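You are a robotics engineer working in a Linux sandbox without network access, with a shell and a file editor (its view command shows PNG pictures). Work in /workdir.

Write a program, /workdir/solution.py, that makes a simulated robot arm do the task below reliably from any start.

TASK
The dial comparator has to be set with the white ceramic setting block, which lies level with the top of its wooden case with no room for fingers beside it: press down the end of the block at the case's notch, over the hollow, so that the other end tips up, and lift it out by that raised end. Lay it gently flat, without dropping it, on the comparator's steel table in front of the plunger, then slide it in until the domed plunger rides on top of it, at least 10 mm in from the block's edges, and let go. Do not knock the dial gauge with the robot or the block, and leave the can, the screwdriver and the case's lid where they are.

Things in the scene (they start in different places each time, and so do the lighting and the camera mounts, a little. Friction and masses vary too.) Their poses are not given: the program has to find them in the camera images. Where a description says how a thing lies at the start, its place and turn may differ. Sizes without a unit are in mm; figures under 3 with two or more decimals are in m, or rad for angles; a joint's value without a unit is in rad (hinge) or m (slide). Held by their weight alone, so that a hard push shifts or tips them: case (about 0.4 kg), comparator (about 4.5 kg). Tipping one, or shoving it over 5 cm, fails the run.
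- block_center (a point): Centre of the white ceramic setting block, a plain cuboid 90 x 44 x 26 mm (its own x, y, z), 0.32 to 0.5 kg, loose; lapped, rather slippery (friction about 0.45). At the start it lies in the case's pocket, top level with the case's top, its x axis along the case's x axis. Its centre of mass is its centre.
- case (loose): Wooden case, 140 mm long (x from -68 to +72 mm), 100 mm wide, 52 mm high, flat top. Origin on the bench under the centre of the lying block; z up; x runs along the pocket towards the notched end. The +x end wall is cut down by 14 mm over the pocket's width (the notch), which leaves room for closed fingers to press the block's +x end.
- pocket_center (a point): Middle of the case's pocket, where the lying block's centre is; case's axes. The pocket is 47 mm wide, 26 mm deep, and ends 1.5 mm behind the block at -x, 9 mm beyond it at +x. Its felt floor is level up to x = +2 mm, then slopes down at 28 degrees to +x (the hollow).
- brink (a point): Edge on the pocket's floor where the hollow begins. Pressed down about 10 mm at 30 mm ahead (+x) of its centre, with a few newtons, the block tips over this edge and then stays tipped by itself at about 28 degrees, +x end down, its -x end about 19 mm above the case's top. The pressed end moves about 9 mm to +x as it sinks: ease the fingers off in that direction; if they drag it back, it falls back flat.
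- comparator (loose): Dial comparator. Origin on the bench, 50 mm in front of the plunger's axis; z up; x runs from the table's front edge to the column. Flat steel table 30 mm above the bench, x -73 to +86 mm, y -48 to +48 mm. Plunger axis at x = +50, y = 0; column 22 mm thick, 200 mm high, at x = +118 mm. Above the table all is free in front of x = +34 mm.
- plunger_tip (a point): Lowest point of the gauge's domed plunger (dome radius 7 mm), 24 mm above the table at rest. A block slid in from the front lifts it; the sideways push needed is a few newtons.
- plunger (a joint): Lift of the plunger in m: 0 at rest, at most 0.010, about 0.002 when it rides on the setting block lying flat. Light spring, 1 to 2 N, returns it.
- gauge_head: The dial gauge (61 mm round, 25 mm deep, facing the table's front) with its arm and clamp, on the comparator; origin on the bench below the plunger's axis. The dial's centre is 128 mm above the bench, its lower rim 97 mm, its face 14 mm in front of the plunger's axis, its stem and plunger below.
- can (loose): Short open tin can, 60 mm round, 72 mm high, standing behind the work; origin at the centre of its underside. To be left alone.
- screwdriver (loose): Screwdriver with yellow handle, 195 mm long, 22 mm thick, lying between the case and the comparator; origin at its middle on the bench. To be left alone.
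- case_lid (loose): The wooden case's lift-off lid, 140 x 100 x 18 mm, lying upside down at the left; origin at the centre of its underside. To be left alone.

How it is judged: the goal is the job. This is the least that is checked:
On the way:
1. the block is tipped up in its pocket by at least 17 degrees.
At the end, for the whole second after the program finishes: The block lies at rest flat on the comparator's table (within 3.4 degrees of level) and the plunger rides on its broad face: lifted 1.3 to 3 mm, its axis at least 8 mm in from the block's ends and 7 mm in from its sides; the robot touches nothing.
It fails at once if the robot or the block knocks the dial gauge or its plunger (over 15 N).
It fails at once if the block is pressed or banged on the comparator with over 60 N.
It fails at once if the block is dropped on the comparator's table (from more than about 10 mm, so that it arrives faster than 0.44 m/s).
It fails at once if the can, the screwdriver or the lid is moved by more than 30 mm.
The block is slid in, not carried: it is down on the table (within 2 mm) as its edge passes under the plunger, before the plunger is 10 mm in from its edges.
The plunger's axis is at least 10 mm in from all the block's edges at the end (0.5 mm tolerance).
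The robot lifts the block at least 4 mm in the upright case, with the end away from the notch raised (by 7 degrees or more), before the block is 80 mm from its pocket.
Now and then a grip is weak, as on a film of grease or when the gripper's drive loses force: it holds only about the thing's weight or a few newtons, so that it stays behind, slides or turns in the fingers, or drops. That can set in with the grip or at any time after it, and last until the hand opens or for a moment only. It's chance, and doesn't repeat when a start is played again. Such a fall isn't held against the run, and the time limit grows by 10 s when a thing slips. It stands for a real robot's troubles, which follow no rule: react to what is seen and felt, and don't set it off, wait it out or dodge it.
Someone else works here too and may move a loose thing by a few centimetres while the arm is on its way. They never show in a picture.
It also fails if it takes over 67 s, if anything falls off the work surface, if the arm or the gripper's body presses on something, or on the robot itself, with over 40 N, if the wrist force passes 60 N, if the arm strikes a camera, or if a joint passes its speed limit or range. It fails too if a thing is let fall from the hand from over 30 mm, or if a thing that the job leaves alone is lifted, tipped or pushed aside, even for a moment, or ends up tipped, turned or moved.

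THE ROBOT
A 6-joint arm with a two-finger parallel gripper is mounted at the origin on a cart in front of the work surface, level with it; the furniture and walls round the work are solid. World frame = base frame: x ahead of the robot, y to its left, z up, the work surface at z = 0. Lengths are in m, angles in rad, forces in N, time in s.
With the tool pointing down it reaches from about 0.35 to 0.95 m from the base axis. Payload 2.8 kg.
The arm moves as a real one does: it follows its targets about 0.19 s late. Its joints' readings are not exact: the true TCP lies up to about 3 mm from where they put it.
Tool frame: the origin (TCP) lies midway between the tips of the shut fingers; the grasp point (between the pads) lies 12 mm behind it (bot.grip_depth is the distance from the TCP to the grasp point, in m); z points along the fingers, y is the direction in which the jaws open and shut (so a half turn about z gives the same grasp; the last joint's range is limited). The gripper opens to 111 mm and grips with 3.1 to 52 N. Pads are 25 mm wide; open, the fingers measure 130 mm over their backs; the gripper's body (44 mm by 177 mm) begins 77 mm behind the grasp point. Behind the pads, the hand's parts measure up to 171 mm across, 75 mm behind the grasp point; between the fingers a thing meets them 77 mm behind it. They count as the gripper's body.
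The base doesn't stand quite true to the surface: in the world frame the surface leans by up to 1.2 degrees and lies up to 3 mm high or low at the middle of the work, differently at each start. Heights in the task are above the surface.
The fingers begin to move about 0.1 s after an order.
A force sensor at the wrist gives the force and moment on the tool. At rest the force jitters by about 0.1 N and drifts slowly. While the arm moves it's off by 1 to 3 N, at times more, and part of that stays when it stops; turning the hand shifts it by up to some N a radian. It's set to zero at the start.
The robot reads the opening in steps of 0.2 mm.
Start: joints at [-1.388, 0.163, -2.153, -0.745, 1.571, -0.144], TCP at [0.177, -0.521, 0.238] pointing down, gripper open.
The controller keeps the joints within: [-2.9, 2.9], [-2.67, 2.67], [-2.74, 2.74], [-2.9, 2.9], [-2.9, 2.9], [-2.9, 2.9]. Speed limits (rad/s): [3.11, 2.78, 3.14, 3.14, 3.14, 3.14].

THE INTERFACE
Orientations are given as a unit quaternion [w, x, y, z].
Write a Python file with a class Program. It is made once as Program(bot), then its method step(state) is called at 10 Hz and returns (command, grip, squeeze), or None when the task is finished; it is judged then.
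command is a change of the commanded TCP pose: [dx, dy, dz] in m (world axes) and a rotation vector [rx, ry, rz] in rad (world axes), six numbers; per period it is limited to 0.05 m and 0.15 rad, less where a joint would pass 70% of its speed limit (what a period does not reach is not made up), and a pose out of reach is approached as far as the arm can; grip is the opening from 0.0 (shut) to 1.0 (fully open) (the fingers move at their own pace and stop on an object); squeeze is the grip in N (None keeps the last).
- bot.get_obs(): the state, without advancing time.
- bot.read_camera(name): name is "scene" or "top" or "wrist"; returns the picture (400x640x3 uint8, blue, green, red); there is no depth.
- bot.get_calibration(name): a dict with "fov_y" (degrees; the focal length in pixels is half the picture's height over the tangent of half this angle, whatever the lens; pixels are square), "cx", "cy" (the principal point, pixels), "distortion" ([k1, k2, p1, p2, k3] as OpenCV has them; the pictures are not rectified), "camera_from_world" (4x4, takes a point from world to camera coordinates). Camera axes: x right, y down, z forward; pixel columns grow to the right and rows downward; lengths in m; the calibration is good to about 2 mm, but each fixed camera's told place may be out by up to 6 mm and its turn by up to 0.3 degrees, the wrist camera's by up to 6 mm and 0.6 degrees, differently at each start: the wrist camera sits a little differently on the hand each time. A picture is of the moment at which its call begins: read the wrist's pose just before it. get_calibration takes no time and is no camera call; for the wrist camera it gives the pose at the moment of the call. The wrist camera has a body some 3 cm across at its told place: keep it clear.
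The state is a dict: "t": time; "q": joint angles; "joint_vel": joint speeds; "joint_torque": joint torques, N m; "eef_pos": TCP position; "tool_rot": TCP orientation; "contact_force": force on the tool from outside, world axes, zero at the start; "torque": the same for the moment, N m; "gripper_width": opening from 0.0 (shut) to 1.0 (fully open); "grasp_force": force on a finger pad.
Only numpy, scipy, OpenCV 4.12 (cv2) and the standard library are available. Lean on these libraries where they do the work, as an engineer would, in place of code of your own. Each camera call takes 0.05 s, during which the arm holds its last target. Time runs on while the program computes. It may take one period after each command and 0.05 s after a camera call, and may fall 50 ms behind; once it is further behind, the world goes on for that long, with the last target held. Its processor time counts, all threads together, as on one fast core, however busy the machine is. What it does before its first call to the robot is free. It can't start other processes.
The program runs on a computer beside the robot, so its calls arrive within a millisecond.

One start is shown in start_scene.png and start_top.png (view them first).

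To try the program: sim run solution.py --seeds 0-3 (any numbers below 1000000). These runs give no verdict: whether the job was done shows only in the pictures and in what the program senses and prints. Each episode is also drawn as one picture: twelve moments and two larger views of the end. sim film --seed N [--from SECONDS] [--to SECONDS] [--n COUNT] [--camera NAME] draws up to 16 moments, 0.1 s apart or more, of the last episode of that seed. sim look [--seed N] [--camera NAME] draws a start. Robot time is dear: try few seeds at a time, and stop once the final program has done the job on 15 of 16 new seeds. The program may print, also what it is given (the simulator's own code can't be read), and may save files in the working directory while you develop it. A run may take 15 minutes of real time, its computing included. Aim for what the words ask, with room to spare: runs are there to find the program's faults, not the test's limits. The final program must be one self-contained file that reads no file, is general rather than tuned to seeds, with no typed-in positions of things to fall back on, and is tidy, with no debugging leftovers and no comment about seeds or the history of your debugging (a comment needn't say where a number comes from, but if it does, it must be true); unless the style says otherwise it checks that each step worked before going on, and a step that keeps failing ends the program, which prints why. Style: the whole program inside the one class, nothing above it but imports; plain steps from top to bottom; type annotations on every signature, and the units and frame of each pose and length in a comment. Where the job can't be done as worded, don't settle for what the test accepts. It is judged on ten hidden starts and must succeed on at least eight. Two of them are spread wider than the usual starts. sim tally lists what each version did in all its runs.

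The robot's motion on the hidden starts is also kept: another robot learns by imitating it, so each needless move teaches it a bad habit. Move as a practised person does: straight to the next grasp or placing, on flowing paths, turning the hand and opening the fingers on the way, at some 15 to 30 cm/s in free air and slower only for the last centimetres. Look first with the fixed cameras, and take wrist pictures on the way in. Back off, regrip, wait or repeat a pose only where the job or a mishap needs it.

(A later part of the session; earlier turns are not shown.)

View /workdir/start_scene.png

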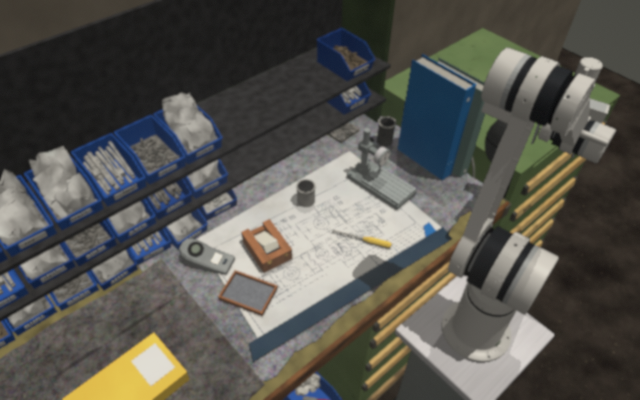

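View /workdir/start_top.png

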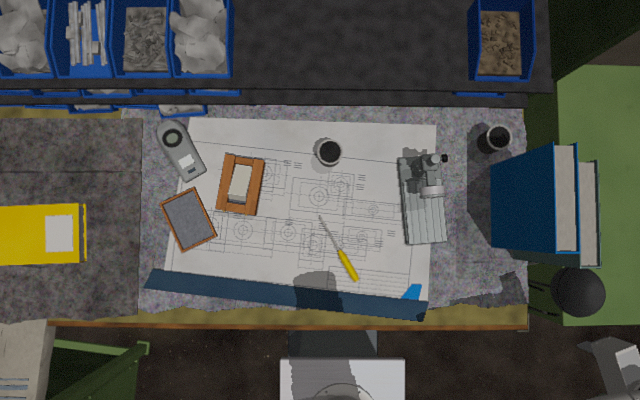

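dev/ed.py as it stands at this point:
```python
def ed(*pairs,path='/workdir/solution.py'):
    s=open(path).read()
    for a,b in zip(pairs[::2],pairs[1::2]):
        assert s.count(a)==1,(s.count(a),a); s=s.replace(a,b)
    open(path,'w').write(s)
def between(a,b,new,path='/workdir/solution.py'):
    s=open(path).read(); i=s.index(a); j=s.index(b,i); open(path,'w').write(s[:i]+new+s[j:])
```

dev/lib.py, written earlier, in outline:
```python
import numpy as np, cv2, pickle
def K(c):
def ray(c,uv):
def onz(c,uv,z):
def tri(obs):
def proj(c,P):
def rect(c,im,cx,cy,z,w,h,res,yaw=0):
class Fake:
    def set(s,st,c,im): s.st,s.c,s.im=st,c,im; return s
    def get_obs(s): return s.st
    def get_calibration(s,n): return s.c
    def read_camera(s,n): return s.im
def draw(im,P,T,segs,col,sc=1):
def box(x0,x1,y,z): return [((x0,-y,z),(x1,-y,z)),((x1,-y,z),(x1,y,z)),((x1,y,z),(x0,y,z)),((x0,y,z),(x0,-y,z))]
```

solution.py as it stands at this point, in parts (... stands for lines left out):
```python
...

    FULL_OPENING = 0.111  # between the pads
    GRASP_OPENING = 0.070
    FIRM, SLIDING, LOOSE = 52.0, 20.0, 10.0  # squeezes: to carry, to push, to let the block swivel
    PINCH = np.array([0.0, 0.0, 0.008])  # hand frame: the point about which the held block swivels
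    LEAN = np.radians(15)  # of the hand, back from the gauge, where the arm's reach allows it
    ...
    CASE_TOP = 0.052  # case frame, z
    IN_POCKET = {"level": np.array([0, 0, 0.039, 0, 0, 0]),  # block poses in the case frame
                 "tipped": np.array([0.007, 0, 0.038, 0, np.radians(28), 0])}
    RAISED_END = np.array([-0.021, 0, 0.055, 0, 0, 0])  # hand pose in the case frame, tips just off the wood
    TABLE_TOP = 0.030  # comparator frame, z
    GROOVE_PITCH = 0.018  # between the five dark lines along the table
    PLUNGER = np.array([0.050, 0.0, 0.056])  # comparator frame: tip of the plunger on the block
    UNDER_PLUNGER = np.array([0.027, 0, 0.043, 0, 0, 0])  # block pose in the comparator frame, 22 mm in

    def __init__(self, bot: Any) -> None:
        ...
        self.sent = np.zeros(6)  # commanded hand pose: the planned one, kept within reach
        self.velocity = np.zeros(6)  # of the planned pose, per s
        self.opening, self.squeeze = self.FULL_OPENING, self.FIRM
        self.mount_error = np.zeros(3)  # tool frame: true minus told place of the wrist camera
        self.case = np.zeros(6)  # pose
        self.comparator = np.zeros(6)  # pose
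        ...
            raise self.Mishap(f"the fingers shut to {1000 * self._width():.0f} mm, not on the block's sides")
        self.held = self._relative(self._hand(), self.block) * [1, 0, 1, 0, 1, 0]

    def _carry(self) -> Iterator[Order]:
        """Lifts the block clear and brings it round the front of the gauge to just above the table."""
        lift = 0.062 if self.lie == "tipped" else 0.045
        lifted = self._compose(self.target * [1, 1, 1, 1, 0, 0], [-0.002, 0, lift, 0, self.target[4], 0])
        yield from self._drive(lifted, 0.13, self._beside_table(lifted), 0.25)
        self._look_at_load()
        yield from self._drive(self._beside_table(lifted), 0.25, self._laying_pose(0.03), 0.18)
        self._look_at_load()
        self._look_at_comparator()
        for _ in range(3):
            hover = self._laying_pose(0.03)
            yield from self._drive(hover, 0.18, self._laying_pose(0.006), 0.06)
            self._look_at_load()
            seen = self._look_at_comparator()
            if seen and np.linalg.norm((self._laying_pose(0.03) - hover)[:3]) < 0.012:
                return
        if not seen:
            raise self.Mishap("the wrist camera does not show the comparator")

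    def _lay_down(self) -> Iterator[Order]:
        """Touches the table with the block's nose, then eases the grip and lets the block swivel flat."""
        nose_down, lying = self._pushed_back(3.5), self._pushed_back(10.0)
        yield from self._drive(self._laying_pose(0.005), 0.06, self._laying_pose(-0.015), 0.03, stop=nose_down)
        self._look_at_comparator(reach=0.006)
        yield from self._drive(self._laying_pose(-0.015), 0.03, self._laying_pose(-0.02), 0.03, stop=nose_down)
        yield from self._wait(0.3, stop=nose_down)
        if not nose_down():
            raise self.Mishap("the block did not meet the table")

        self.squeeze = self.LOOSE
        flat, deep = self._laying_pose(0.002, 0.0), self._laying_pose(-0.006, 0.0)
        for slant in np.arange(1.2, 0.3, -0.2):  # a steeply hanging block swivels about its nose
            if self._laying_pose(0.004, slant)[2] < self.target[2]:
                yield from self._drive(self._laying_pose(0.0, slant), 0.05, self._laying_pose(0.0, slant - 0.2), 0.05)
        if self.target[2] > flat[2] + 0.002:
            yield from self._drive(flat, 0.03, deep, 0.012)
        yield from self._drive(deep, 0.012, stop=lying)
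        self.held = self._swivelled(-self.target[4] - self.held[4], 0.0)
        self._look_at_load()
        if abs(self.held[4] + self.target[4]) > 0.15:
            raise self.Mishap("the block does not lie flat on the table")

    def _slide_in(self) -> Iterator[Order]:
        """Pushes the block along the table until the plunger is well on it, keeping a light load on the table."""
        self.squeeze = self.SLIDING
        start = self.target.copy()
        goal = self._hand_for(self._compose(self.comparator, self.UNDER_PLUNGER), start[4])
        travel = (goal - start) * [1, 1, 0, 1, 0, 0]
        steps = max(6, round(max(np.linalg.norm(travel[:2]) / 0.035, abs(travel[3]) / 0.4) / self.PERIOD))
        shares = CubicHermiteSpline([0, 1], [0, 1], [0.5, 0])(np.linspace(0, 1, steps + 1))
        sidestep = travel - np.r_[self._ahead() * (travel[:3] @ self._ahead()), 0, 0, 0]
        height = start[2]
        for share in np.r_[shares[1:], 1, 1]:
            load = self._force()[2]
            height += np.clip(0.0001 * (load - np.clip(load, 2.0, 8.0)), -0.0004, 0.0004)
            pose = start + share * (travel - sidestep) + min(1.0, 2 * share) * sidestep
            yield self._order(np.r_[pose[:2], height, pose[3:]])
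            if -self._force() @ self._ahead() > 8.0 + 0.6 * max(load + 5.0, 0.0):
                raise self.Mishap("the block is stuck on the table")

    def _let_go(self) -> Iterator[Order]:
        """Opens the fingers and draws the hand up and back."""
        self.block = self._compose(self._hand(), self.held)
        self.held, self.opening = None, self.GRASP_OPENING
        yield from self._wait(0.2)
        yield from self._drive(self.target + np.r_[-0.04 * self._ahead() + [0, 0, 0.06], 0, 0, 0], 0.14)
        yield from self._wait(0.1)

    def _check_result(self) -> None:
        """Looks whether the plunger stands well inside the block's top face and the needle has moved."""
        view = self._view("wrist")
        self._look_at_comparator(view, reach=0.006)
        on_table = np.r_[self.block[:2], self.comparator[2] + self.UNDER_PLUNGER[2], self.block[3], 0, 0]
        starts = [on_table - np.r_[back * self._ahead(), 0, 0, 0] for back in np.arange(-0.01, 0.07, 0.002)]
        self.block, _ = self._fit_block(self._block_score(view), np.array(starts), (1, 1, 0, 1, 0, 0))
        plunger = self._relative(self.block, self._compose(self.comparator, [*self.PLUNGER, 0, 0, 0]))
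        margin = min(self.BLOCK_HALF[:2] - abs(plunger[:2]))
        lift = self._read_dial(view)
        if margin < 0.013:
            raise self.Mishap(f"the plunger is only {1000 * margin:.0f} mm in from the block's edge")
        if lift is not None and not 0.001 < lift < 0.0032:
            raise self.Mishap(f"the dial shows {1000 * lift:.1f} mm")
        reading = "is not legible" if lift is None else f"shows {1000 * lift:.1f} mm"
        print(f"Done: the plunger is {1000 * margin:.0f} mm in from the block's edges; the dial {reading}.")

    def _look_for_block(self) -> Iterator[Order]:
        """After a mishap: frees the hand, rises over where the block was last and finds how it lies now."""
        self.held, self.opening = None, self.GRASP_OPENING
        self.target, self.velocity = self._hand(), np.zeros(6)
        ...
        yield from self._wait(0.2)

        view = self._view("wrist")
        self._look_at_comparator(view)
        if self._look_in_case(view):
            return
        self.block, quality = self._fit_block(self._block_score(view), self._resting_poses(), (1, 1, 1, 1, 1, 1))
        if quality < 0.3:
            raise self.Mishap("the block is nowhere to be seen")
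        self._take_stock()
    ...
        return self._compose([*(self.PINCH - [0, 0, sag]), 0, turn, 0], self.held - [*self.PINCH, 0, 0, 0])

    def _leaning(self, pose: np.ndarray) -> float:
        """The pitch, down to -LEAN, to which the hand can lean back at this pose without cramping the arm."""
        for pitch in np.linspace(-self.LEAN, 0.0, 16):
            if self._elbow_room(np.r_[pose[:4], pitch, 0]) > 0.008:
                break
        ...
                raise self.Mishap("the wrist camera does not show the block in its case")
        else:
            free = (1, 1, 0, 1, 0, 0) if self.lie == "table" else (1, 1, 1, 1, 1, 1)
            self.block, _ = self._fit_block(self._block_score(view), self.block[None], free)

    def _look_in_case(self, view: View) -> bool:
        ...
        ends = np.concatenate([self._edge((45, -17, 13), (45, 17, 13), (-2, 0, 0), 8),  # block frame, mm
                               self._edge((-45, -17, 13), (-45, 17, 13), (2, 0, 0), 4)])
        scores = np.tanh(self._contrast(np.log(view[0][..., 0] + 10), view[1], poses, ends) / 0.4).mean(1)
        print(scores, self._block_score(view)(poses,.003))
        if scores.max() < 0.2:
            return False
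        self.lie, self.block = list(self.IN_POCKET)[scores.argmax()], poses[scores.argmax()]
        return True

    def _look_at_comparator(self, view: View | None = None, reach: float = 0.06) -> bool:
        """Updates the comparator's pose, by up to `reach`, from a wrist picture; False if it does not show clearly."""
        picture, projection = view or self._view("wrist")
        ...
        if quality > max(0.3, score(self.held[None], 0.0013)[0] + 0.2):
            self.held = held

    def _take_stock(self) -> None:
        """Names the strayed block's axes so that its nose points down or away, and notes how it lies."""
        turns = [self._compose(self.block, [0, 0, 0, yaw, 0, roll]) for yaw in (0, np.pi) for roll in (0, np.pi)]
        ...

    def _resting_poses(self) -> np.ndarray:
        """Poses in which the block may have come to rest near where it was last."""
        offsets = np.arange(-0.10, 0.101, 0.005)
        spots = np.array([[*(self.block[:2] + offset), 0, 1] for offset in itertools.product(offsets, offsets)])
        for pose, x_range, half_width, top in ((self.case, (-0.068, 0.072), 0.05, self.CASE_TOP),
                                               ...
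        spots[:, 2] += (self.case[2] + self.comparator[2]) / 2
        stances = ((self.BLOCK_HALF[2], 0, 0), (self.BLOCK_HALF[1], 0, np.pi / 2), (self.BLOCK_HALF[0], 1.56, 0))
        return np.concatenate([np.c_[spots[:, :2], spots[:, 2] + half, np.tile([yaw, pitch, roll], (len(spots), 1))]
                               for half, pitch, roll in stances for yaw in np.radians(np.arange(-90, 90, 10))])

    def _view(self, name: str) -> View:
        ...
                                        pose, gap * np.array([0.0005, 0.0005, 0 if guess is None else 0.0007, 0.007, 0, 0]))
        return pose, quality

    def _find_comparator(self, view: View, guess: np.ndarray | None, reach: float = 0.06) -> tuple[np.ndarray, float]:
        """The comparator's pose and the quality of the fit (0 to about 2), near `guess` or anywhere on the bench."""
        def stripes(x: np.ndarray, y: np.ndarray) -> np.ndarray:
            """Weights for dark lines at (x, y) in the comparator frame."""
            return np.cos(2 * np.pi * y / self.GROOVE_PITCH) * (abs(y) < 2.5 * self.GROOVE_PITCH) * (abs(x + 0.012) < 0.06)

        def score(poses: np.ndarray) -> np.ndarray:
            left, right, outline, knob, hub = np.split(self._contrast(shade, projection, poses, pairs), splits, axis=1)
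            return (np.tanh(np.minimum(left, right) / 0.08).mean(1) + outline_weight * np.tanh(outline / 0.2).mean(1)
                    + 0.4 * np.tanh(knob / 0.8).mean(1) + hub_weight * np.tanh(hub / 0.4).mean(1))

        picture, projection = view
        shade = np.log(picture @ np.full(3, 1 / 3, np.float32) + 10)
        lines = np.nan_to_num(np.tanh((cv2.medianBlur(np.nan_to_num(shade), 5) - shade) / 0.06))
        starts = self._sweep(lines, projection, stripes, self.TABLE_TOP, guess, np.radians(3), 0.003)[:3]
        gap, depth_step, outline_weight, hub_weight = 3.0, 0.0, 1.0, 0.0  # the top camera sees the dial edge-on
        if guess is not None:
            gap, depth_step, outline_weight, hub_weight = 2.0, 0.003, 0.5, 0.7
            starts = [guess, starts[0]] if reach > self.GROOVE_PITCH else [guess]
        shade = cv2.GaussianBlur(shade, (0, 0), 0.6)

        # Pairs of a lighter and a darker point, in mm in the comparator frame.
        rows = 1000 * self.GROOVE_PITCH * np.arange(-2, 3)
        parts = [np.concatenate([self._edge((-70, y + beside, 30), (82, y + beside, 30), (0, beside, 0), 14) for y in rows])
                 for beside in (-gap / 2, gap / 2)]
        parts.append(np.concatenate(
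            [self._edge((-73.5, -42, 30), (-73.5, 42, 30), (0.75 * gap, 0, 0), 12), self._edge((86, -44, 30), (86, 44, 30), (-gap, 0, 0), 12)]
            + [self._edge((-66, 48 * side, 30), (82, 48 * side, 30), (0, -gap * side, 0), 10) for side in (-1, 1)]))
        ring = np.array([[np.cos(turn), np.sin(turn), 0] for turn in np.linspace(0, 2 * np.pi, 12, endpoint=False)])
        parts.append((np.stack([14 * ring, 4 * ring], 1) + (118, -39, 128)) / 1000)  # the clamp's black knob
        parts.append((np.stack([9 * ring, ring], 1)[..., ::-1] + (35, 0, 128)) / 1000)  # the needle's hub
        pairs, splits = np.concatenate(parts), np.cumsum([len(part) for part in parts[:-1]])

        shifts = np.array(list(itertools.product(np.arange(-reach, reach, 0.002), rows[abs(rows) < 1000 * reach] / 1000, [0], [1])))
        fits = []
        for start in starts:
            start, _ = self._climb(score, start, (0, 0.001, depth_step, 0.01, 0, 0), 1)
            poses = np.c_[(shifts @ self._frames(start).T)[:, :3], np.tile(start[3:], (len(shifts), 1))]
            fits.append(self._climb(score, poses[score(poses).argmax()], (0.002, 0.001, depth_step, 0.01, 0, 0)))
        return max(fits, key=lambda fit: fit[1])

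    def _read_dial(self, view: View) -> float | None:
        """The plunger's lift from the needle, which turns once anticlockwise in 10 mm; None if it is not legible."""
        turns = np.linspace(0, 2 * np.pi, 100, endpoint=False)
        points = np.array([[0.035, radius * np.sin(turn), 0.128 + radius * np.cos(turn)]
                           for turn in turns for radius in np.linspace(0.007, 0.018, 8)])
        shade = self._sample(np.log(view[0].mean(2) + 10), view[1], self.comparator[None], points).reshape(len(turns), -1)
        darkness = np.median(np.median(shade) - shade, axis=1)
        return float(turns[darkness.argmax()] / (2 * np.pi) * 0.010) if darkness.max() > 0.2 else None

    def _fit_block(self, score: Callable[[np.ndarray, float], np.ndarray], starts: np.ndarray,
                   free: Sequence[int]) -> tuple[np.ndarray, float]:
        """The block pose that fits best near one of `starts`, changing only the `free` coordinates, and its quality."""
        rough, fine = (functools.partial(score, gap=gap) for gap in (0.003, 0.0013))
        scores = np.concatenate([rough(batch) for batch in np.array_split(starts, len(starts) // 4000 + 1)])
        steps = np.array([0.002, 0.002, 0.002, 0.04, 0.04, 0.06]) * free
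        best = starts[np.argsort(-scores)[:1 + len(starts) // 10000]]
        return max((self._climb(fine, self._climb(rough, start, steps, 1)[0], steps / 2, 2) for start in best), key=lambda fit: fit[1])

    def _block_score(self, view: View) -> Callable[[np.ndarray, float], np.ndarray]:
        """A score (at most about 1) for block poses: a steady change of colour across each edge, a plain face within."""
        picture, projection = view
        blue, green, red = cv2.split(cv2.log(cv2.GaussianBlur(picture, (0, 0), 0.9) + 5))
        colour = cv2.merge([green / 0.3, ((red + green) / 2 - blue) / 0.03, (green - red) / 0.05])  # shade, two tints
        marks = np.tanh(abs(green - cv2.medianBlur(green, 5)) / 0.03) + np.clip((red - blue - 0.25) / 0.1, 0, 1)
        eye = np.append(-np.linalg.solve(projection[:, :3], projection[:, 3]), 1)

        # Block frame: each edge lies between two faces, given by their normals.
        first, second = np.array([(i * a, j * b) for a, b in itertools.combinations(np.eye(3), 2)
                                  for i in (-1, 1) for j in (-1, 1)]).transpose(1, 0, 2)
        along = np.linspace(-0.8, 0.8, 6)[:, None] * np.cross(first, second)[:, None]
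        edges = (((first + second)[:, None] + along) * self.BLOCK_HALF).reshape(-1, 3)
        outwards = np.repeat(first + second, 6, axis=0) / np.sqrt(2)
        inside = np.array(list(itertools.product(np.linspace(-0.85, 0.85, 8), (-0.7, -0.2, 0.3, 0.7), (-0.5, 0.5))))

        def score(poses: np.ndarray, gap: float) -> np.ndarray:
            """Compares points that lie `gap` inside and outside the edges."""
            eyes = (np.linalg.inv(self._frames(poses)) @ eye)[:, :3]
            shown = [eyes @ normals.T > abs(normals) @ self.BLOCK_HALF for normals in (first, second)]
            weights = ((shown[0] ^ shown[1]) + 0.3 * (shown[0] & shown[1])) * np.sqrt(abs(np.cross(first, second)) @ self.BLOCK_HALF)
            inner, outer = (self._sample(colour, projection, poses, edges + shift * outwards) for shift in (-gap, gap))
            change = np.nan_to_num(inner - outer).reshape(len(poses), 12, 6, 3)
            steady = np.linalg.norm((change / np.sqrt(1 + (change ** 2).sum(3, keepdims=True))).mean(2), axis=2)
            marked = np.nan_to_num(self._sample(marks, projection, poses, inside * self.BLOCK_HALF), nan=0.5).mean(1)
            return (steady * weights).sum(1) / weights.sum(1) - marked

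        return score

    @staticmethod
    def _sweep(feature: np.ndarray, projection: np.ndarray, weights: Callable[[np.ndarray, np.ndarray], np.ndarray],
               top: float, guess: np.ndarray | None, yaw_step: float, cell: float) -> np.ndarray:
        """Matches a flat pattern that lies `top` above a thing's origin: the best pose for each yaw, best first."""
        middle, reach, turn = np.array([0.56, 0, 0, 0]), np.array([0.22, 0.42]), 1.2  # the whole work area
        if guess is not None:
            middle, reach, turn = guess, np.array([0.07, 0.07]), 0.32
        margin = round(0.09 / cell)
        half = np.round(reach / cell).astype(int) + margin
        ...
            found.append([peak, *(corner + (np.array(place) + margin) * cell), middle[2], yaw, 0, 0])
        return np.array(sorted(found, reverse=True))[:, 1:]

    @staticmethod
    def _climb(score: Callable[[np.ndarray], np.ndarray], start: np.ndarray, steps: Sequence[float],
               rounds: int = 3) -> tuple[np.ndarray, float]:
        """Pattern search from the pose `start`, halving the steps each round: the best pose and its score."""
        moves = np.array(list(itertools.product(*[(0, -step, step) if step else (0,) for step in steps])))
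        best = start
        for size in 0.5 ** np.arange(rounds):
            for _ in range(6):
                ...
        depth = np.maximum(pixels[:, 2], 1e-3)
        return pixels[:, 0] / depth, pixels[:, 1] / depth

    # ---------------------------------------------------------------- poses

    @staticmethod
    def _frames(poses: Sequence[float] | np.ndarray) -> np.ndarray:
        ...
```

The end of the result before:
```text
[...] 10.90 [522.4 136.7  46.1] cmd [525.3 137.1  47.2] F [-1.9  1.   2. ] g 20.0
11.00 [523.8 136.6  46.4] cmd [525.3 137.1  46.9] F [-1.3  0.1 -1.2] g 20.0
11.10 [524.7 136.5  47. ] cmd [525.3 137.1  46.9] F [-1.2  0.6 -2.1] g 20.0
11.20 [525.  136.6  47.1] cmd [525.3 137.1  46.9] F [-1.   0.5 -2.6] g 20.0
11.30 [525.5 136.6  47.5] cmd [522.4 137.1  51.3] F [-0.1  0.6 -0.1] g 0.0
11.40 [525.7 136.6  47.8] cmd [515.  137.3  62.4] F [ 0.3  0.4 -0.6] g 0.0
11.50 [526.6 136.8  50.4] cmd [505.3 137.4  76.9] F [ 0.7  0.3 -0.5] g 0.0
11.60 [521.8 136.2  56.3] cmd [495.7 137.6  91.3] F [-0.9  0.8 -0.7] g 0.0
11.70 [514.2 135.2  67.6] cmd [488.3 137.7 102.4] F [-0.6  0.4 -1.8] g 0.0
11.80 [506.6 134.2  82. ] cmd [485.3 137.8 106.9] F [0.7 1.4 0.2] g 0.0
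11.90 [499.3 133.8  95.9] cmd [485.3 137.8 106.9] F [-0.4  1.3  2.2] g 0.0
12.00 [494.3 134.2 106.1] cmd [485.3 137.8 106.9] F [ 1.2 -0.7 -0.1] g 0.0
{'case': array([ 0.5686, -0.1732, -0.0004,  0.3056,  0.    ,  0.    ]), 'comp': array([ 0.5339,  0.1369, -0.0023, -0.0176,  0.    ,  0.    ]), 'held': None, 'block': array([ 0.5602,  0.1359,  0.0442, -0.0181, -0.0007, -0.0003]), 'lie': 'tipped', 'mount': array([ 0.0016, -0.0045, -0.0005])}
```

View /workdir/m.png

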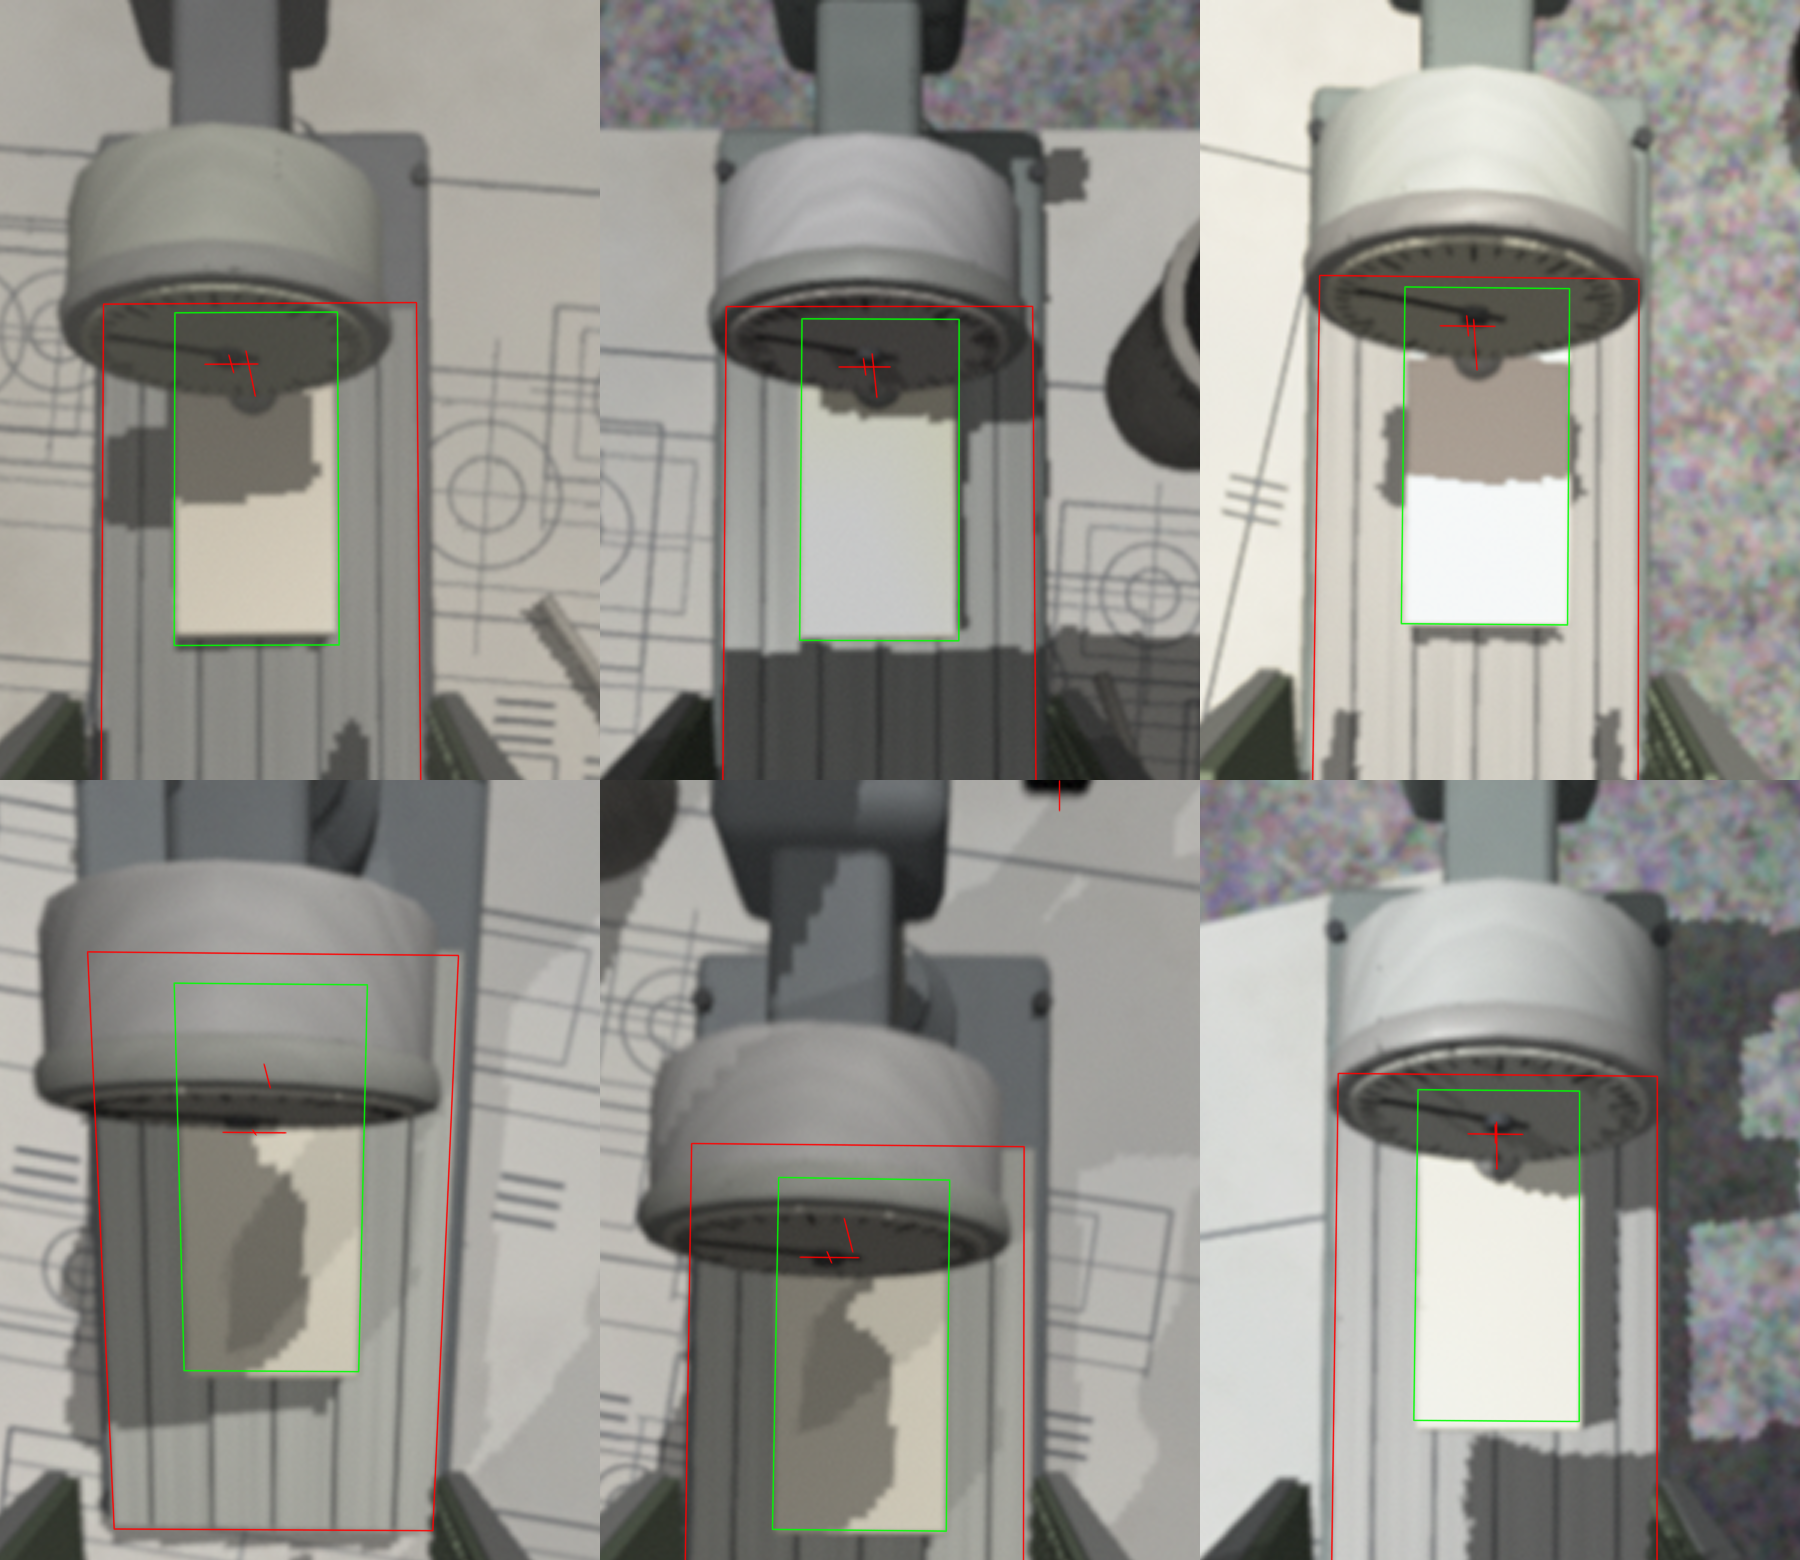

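```bash
cd /workdir; cat > dev/e3.py <<'E'
from ed import *
ed('52.0, 20.0, 10.0  #','52.0, 11.0, 8.0  #',
'[0.027, 0, 0.043, 0, 0, 0])  # block pose in the comparator frame, 22 mm in','[0.029, 0, 0.043, 0, 0, 0])  # block pose in the comparator frame, 24 mm in',
'[-0.021, 0, 0.055, 0, 0, 0]','[-0.021, 0, 0.0555, 0, 0, 0]',
'''        print(scores, self._block_score(view)(poses,.003))\n''','',
'# tool frame: true minus','# hand frame: true minus')
between('    def _carry','    def _look_for_block','''    def _carry(self) -> Iterator[Order]:
        """Lifts the block clear and brings it round the front of the gauge to just above the table."""
        lift = 0.062 if self.lie == "tipped" else 0.045
        lifted = self._compose(self.target * [1, 1, 1, 1, 0, 0], [-0.002, 0, lift, 0, self.target[4], 0])
        yield from self._drive(lifted, 0.13, self._beside_table(lifted), 0.25)
        self._look_at_load(self._view("wrist"))
        yield from self._drive(self._beside_table(lifted), 0.25, self._laying_pose(0.03), 0.18)
        seen = self._look_at_both(0.06)
        for _ in range(3):
            hover = self._laying_pose(0.03)
            yield from self._drive(hover, 0.18, self._laying_pose(0.005), 0.06)
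            seen = self._look_at_both(0.06) or seen
            if np.linalg.norm((self._laying_pose(0.03) - hover)[:3]) < 0.012:
                break
        if not seen:
            raise self.Mishap("the wrist camera does not show the comparator")

    def _lay_down(self) -> Iterator[Order]:
        """Touches the table with the block's nose, then eases the grip and lets the block swivel flat."""
        nose_down, lying = self._pushed_back(3.5), self._pushed_back(8.0)
        yield from self._drive(self._laying_pose(0.005), 0.06, self._laying_pose(-0.015), 0.03, stop=nose_down)
        self._look_at_both(0.006)
        flat, deep = self._laying_pose(0.005, 0.0), self._laying_pose(-0.006, 0.0)
        if self._laying_pose(-0.008)[2] > flat[2]:
            yield from self._drive(self._laying_pose(-0.008), 0.03, flat, 0.03, stop=nose_down)
        if not nose_down():
            yield from self._drive(self._laying_pose(-0.016), 0.015, stop=nose_down)
        if not nose_down():
            raise self.Mishap("the block did not meet the table")

        self.squeeze = self.LOOSE
        for slant in np.arange(1.2, 0.3, -0.2):  # a steeply hanging block swivels about its nose
            if self._laying_pose(0.004, slant)[2] < self.target[2]:
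                yield from self._drive(self._laying_pose(0.0, slant), 0.05, self._laying_pose(0.0, slant - 0.2), 0.05)
        if self.target[2] > flat[2] + 0.002:
            yield from self._drive(flat, 0.03, deep, 0.012, stop=lying)
        yield from self._drive(deep, 0.012, stop=lying)
        self.target[2] = max(self.target[2], self._hand()[2] - 0.002)
        self.held = self._swivelled(-self.target[4] - self.held[4], 0.0)
        self._look_at_load(self._view("wrist"))
        if abs(self.held[4] + self.target[4]) > 0.2:
            raise self.Mishap("the block does not lie flat on the table")

    def _slide_in(self) -> Iterator[Order]:
        """Pushes the block along the table until the plunger is well on it, with a light load on the table."""
        self.squeeze = self.SLIDING
        start = self.target.copy()
        goal = self._hand_for(self._compose(self.comparator, self.UNDER_PLUNGER), start[4])
        travel = (goal - start) * [1, 1, 0, 1, 0, 0]
        sidestep = travel - np.r_[self._ahead() * (travel[:3] @ self._ahead()), 0, 0, 0]
        steps = max(6, round(max(np.linalg.norm(travel[:2]) / 0.04, abs(travel[3]) / 0.3) / self.PERIOD))
        shares = CubicHermiteSpline([0, 1], [0, 1], [0.5, 0])(np.linspace(0, 1, steps + 1))
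        height = start[2]
        for share in np.r_[shares[1:], 1, 1]:
            load = self._force()[2]  # beyond the block's weight
            height += np.clip(0.0001 * (load - np.clip(load, 5.0, 18.0)), -0.0004, 0.0004)
            pose = start + share * (travel - sidestep) + min(1.0, 2 * share) * sidestep
            yield self._order(np.r_[pose[:2], max(height, start[2] - 0.004), pose[3:]])
            if -self._force() @ self._ahead() > 10.0 + 0.5 * max(load, self._force()[2], 0.0):
                raise self.Mishap("the block is stuck on the table")

    def _let_go(self) -> Iterator[Order]:
        """Opens the fingers and draws the hand up and back."""
        self.held, self.opening = None, self.GRASP_OPENING
        yield from self._wait(0.2)
        yield from self._drive(self.target + np.r_[-0.05 * self._ahead() + [0, 0, 0.06], 0, 0, 0], 0.14)
        yield from self._wait(0.1)

    def _check_result(self) -> None:
        """Looks whether the needle has moved and the plunger stands well inside the block's top face."""
        view = self._view("wrist")
        self._look_at_comparator(view, 0.006)
        needle = self._read_needle(view)
        if needle is not None and not 20 < needle < 130:
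            raise self.Mishap(f"the needle stands at {needle:.0f} degrees, so the plunger is not on the block")
        released = self._relative(self.comparator, self.block) * [1, 1, 0, 1, 0, 0] + self.UNDER_PLUNGER * [0, 0, 1, 0, 0, 0]
        shortfalls = np.arange(0.0, 0.06 if needle is None else 0.028, 0.002)
        starts = np.array([self._compose(self.comparator, released - [short, 0, 0, 0, 0, 0]) for short in shortfalls])
        self.block, _ = self._fit_block(view, starts, (1, 1, 0, 1, 0, 0), -3 * shortfalls)
        plunger = self._relative(self.block, self._compose(self.comparator, [*self.PLUNGER, 0, 0, 0]))
        margin = min(self.BLOCK_HALF[:2] - abs(plunger[:2]))
        if margin < 0.013:
            raise self.Mishap(f"the plunger is only {1000 * margin:.0f} mm in from the block's edge")
        reading = "is not legible" if needle is None else f"has turned by {needle:.0f} degrees"
        print(f"Done: the plunger is {1000 * margin:.0f} mm in from the block's edges; the needle {reading}.")

''')
ed('''        self._look_at_comparator(view)
        if self._look_in_case''','''        self._look_at_comparator(view, 0.006)
        if self._look_in_case''',
'''        self.block, quality = self._fit_block(self._block_score(view), self._resting_poses(), (1, 1, 1, 1, 1, 1))
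''','''        poses = self._resting_poses()
        self.block, quality = self._fit_block(view, poses, (1, 1, 1, 1, 1, 1), 0.06 * ~poses[:, 4:].any(1))
''',
'self._fit_block(self._block_score(view), self.block[None], free)','self._fit_block(view, self.block[None], free)',
'''        """The pitch, down to -LEAN, to which the hand can lean back at this pose without cramping the arm."""
        for pitch in np.linspace(-self.LEAN, 0.0, 16):''','''        """The pitch, down to -LEAN, to which the hand can lean back at this pose without cramping the arm."""
        for pitch in np.arange(-self.LEAN, np.radians(3.5), np.radians(1)):''',
'offsets = np.arange(-0.10, 0.101, 0.005)','offsets = np.arange(-0.096, 0.097, 0.006)',
'np.arange(-90, 90, 10)','np.arange(-90, 90, 12)')
between('    def _look_at_comparator','    def _take_stock','''    def _look_at_both(self, reach: float) -> bool:
        """Updates the held block and, by up to `reach`, the comparator; False if the latter does not show clearly."""
        hand = self._hand()
        view = self._view("wrist")
        self._look_at_load(view, hand)
        corners = np.array(list(itertools.product((-1, 1), repeat=3))) * (self.BLOCK_HALF + 0.002)
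        return self._look_at_comparator(self._blanked(view, self._compose(hand, self.held), corners), reach)

    def _look_at_comparator(self, view: View, reach: float) -> bool:
        """Updates the comparator's pose by up to `reach`; False if it does not show clearly."""
        pose, quality = self._find_comparator(view, self.comparator, reach)
        if quality > 0.7:
            self.comparator = pose
        return quality > 0.7

    def _look_at_load(self, view: View, hand: np.ndarray) -> None:
        """Updates the block's pose in the hand if it has clearly slid or swivelled; `hand` is the pose at the picture."""
        picture, projection = self._without_gauge(view)
        score = self._block_score((picture, projection @ self._frames(hand)))
        turns = np.arange(-0.1, 1.8, 0.06) - self.held[4]
        starts = np.array([self._swivelled(turn, sag) for turn in turns for sag in (-0.004, 0.0, 0.004, 0.008)])
        rough = functools.partial(score, gap=0.002)
        held, quality = self._climb(rough, starts[rough(starts).argmax()], (0.002, 0, 0.002, 0, 0.03, 0), 2)
        if quality > max(0.45, rough(self.held[None])[0] + 0.15):
            self.held = held

    def _without_gauge(self, view: View) -> View:
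        """The view with the dial blanked out."""
        turns = np.linspace(0, 2 * np.pi, 16, endpoint=False)
        rims = np.array([[x, 0.031 * np.sin(turn), 0.128 + 0.031 * np.cos(turn)] for x in (0.035, 0.062) for turn in turns])
        return self._blanked(view, self.comparator, rims)

    def _blanked(self, view: View, pose: np.ndarray, points: np.ndarray) -> View:
        """The view with NaN over the convex hull of the points (model frame) of a model at that pose."""
        pixels = np.dstack(self._project(view[1], pose[None], points))[0].clip(-4000, 4000)
        return cv2.fillConvexPoly(view[0].copy(), cv2.convexHull(np.int32(pixels)), (np.nan,) * 3), view[1]

''')
ed('''        self._look_at_load(self._view("wrist"))
        yield from self._drive(self._beside''','''        self._look_at_load(self._hand(), self._view("wrist"))
        yield from self._drive(self._beside''','''        self._look_at_load(self._view("wrist"))
        if abs''','''        self._look_at_load(self._hand(), self._view("wrist"))
        if abs''','self._look_at_load(view, hand)','self._look_at_load(hand, view)','def _look_at_load(self, view: View, hand: np.ndarray)','def _look_at_load(self, hand: np.ndarray, view: View)')
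between('    def _find_comparator','    def _block_score','''    def _find_comparator(self, view: View, guess: np.ndarray | None, reach: float = 0.06) -> tuple[np.ndarray, float]:
        """The comparator's pose and the quality of the fit (0 to about 2), within `reach` of `guess` or anywhere."""
        def stripes(x: np.ndarray, y: np.ndarray) -> np.ndarray:
            """Weights for dark lines at (x, y) in the comparator frame."""
            return np.cos(2 * np.pi * y / self.GROOVE_PITCH) * (abs(y) < 2.5 * self.GROOVE_PITCH) * (abs(x + 0.012) < 0.06)

        def score(poses: np.ndarray) -> np.ndarray:
            """Scores the marks; a pose far from the guess has to fit clearly better than a near one."""
            left, right, *others = np.split(self._contrast(shade, projection, poses, pairs), splits, axis=1)
            marks = [np.tanh(part / scale).mean(1) for part, scale in zip([np.minimum(left, right), *others], scales)]
            moved = 0.0 if guess is None else np.linalg.norm((poses - guess)[:, :2], axis=1) > 0.015
            return weights @ np.array(marks) - 0.15 * moved

        picture, projection = view
        raw = np.log(picture @ np.full(3, 1 / 3, np.float32) + 10)
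        shade = cv2.GaussianBlur(raw, (0, 0), 0.6)
        scales = (0.08, 0.2, 0.8, 0.4, 0.4)  # contrasts in log brightness: grooves, table's outline, knob, hub, dial
        if guess is None:  # the top camera sees the dial edge-on, and coarsely
            gap, depth_step, weights, starts = 3.0, 0.0, np.array([1, 1, 0.4, 0, 0]), []
        else:
            gap, depth_step, weights, starts = 2.0, 0.003, np.array([1, 0.5, 0.3, 0.3, 0.8]), [guess]
        if reach > self.GROOVE_PITCH:
            lines = np.nan_to_num(np.tanh((cv2.medianBlur(np.nan_to_num(raw), 5) - raw) / 0.06))
            starts += list(self._sweep(lines, projection, stripes, self.TABLE_TOP, guess, np.radians(3), 0.003)[:3 - len(starts)])

        # Pairs of a lighter and a darker point, in mm in the comparator frame.
        rows = 1000 * self.GROOVE_PITCH * np.arange(-2, 3)
        grooves = [np.concatenate([self._edge((-70, y + beside, 30), (82, y + beside, 30), (0, beside, 0), 14) for y in rows])
                   for beside in (-gap / 2, gap / 2)]
        outline = np.concatenate([self._edge((-73.5, -42, 30), (-73.5, 42, 30), (0.75 * gap, 0, 0), 12),
                                  self._edge((86, -44, 30), (86, 44, 30), (-gap, 0, 0), 12),
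                                  self._edge((-66, -48, 30), (82, -48, 30), (0, gap, 0), 10),
                                  self._edge((-66, 48, 30), (82, 48, 30), (0, -gap, 0), 10)])
        ring = np.array([[0, np.sin(turn), np.cos(turn)] for turn in np.linspace(-np.pi, np.pi, 24, endpoint=False)])
        upper, lower = ring[ring[:, 2] > 0.4], ring[ring[:, 2] < -0.4]
        knob = np.stack([14 * ring[::2, ::-1], 4 * ring[::2, ::-1]], 1) + (118, -39, 128)
        hub = np.stack([9 * ring[::2], ring[::2]], 1) + (35, 0, 128)
        dial = np.concatenate([np.stack([30.5 * upper + (40, 0, 0), 27 * upper + (36, 0, 0)], 1),
                               np.stack([30 * lower + (35, 0, 0), 24 * lower + (38, 0, 0)], 1),
                               np.stack([28 * upper + (59, 0, 0), 29 * upper + (64, 0, 0)], 1)]) + (0, 0, 128)
        parts = [*grooves, outline, knob / 1000, hub / 1000, dial / 1000]
        pairs, splits = np.concatenate(parts), np.cumsum([len(part) for part in parts[:-1]])

        shifts = np.array(list(itertools.product(np.arange(-reach, reach, 0.002), rows[abs(rows) < 1000 * reach] / 1000, [0], [1])))
        fits = []
        for start in starts:
            start, _ = self._climb(score, start, (0, 0.001, depth_step, 0.01, 0, 0), 1)
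            poses = np.c_[(shifts @ self._frames(start).T)[:, :3], np.tile(start[3:], (len(shifts), 1))]
            fits.append(self._climb(score, poses[score(poses).argmax()], (0.002, 0.001, depth_step, 0.01, 0, 0)))
        return max(fits, key=lambda fit: fit[1])

    def _read_needle(self, view: View) -> float | None:
        """Degrees (-180 to 180) by which the needle has turned anticlockwise from rest; None if it is not legible."""
        eye = self._relative(self.comparator, [*self._eye(view[1]), 0, 0, 0])
        if np.arctan2(0.035 - eye[0], eye[2] - 0.128) < 0.2:  # the dial's face is seen edge-on
            return None
        turns = np.radians(np.arange(-180, 180, 3))
        points = np.array([[x, radius * np.sin(turn), 0.128 + radius * np.cos(turn)]  # comparator frame
                           for x in (0.035, 0.036, 0.037) for turn in turns for radius in np.linspace(0.004, 0.018, 8)])
        shade = self._sample(np.log(view[0].mean(2) + 10), view[1], self.comparator[None], points).reshape(3, len(turns), -1)
        darkness = np.quantile(np.median(shade) - shade, 0.25, axis=2).max(0)
        return float(np.degrees(turns[darkness.argmax()])) if darkness.max() > 0.2 else None

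    def _fit_block(self, view: View, starts: np.ndarray, free: Sequence[int],
                   favour: np.ndarray | float = 0.0) -> tuple[np.ndarray, float]:
        """The block pose that fits best near one of `starts`, and the quality of the fit.

        Only the `free` coordinates change; `favour` is added to the score of each start.
        """
        score = self._block_score(self._without_gauge(view))
        rough, fine = (functools.partial(score, gap=gap) for gap in (0.0035, 0.0015))
        favour = np.broadcast_to(favour, len(starts))
        scores = favour + np.concatenate([rough(batch) for batch in np.array_split(starts, len(starts) // 2000 + 1)])
        steps = np.array([0.002, 0.002, 0.002, 0.04, 0.04, 0.06]) * free
        fits = []
        for index in np.argsort(-scores)[:1 + len(starts) // 10000]:
            pose, quality = self._climb(fine, self._climb(rough, starts[index], steps, 1)[0], steps / 2, 2)
            fits.append((pose, quality + favour[index]))
        return max(fits, key=lambda fit: fit[1])

''')
ed('''        marks = np.tanh(abs(green - cv2.medianBlur(green, 5)) / 0.03) + np.clip((red - blue - 0.25) / 0.1, 0, 1)
        eye = np.append(-np.linalg.solve(projection[:, :3], projection[:, 3]), 1)
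''','''        lines = np.tanh(np.nan_to_num(cv2.medianBlur(np.nan_to_num(green), 5) - green).clip(0) / 0.02)
        marks = cv2.dilate(lines, np.ones((5, 5))) + np.clip((red - blue - 0.25) / 0.1, 0, 1)  # lines, wood
        eye = np.append(self._eye(projection), 1)
''','''            change = np.nan_to_num(inner - outer).reshape(len(poses), 12, 6, 3)
            steady = np.linalg.norm((change / np.sqrt(1 + (change ** 2).sum(3, keepdims=True))).mean(2), axis=2)
''','''            change = (inner - outer).reshape(len(poses), 12, 6, 3)
            change /= np.sqrt(1 + np.einsum("...i,...i", change, change))[..., None]
            hidden = np.isnan(change[..., 0])
            change[hidden] = 0.0
            steady = np.linalg.norm(np.einsum("ijkl->ijl", change), axis=2) / 6 + 0.5 * hidden.mean(2)
''','nan=0.5).mean(1)','nan=0.2).mean(1)',
'''    # ---------------------------------------------------------------- poses
''','''    @staticmethod
    def _eye(projection: np.ndarray) -> np.ndarray:
        """The camera's place in the frame that the projection maps from."""
        return -np.linalg.solve(projection[:, :3], projection[:, 3])

    # ---------------------------------------------------------------- poses
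''')
E
python3 dev/e3.py
cat > dev/t7.py <<'E'
from lib import *
import sys,time; sys.path.insert(0,'.')
from solution import Program
cv2.setNumThreads(1)
f=Fake();g=Program(f);rng=np.random.default_rng(0)
runs={4:(7,9,10),5:(7,9,10),6:(9,11,12),7:(7,9,11,13,14)} if len(sys.argv)<2 else {int(r):None for r in sys.argv[1:]}
for r,idx in runs.items():
    log,p=load(r)
    last=next((i for i in range(6,len(p)) if p[i][4]['held'] is None and p[i-1][4]['held'] is not None),len(p)-1)
    ref=p[last][4]['comp']
    for i in idx or [i for i in range(last) if p[i][4]['held'] is not None][1:-1]:
        f.set(*p[i][1:4]);e=p[i][4];g.state=p[i][1];g.mount_error=e['mount'];errs=[];ok=[]
        for k in range(6):
            g.comparator=ref+np.r_[rng.uniform(-1,1,4)*([.03,.03,.006,.12] if k else [.008,.008,.005,.02]),0,0];g.held=e['held'].copy()
            t=time.process_time();ok.append(g._look_at_both(.06));t=time.process_time()-t
            errs.append(np.linalg.norm((g.comparator-ref)[:2])*1e3)
        g.comparator=ref;v=g._view('wrist');h=g._hand();sc=g._block_score((g._without_gauge(v)[0],v[1]@g._frames(h)))
        g.held=e['held'];S=np.array([g._swivelled(t,s) for t in np.arange(.3,1.2,.05) for s in (-.004,0,.004,.008)])
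        corners=np.array([[a,b,c] for a in(-1,1) for b in(-1,1) for c in(-1,1)])*(g.BLOCK_HALF+.002)
        k,q=g._find_comparator(g._blanked(v,g._compose(h,g.held),corners),ref,.006)
        print(r,i,np.round(errs),np.array(ok)*1,'q %.2f'%q,((k-ref)[:3]*1e3).round(1),'held true %.2f turned %.2f'%(sc(e['held'][None],.002)[0],sc(S,.002).max()),'t %.3f'%t)
    f.set(*p[last][1:4]);g.comparator=ref;g.block=p[last][4]['block'];g.held=None
    try:g._check_result()
    except g.Mishap as m:print(m)
    b=g.block.copy();P=g._resting_poses();t=time.process_time();o,q=g._fit_block(g._view('wrist'),P,(1,)*6,.06*~P[:,4:].any(1));print('  global',o-b,q,time.process_time()-t)
E
OMP_NUM_THREADS=1 python3 dev/t7.py
```

```text
4 7 [2. 1. 2. 1. 2. 2.] [1 1 1 1 1 1] q 1.59 [-1.   1.3 -0.7] held true 0.54 turned 0.36 t 0.075
4 9 [ 1.  1. 26.  1.  1.  1.] [1 1 0 1 1 1] q 1.05 [-0.5  0.5  0. ] held true 0.70 turned 0.44 t 0.073
4 10 [ 1. 35.  1.  1.  1.  1.] [1 0 1 1 1 1] q 0.90 [-0.5  0.   0. ] held true 0.68 turned 0.48 t 0.068
Done: the plunger is 22 mm in from the block's edges; the needle has turned by 63 degrees.
  global [-0.0235 -0.001   0.0541 -1.5732  1.66   -0.015 ] 0.7582654768027152 1.0858080819999998
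5 7 [3. 2. 1. 2. 2. 2.] [1 1 1 1 1 1] q 1.93 [ 0.  -2.4 -1.5] held true 0.54 turned 0.43 t 0.120
5 9 [1. 0. 0. 1. 1. 0.] [1 1 1 1 1 1] q 1.14 [ 0.5 -0.3 -0.8] held true 0.74 turned 0.57 t 0.104
5 10 [0. 0. 1. 0. 1. 1.] [1 1 1 1 1 1] q 1.07 [-0.5 -0.2  0.7] held true 0.81 turned 0.59 t 0.110
Done: the plunger is 19 mm in from the block's edges; the needle has turned by 60 degrees.
  global [-0.0235 -0.006   0.0406 -1.4176  1.52    0.09  ] 0.6466645315224641 1.2207118239999994
6 9 [7. 1. 1. 1. 1. 1.] [0 1 1 1 1 1] q 0.97 [ 0.5  0.5 -1.5] held true 0.74 turned 0.43 t 0.068
6 11 [ 0.  1. 29. 26.  1.  1.] [1 1 0 0 1 1] q 1.15 [-0.5 -0.3 -0.7] held true 0.75 turned 0.48 t 0.079
6 12 [ 1.  1.  1.  8. 15.  1.] [1 1 1 0 0 1] q 1.02 [-0.5  0.   0. ] held true 0.73 turned 0.62 t 0.085
Done: the plunger is 21 mm in from the block's edges; the needle has turned by 63 degrees.
  global [-0.0265 -0.004   0.0426 -1.5917  1.49    0.    ] 0.7087651223346768 1.0559794109999991
7 7 [ 4. 33. 24.  4. 17. 26.] [1 0 0 1 0 0] q 0.77 [ 0. -4.  0.] held true 0.76 turned 0.42 t 0.073
7 9 [ 1.  2. 33.  2. 34.  2.] [1 1 0 1 0 1] q 0.95 [ 0.  -2.  -1.5] held true 0.69 turned 0.48 t 0.070
7 11 [ 1.  0.  1. 21.  1. 25.] [1 1 1 0 1 0] q 1.03 [ 0.   0.5 -1.5] held true 0.68 turned 0.48 t 0.072
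7 13 [1. 1. 1. 1. 1. 1.] [1 1 1 1 1 1] q 1.09 [ 0.5 -0.8 -1.5] held true 0.65 turned 0.45 t 0.075
7 14 [0. 0. 0. 1. 0. 0.] [1 1 1 1 1 1] q 0.94 [ 0.  -0.5 -0.7] held true 0.60 turned 0.43 t 0.079
Done: the plunger is 19 mm in from the block's edges; the needle is not legible.
  global [ 0.001   0.001   0.0061  0.0045 -0.14    0.12  ] 0.5784780752865881 1.0462736940000017
```

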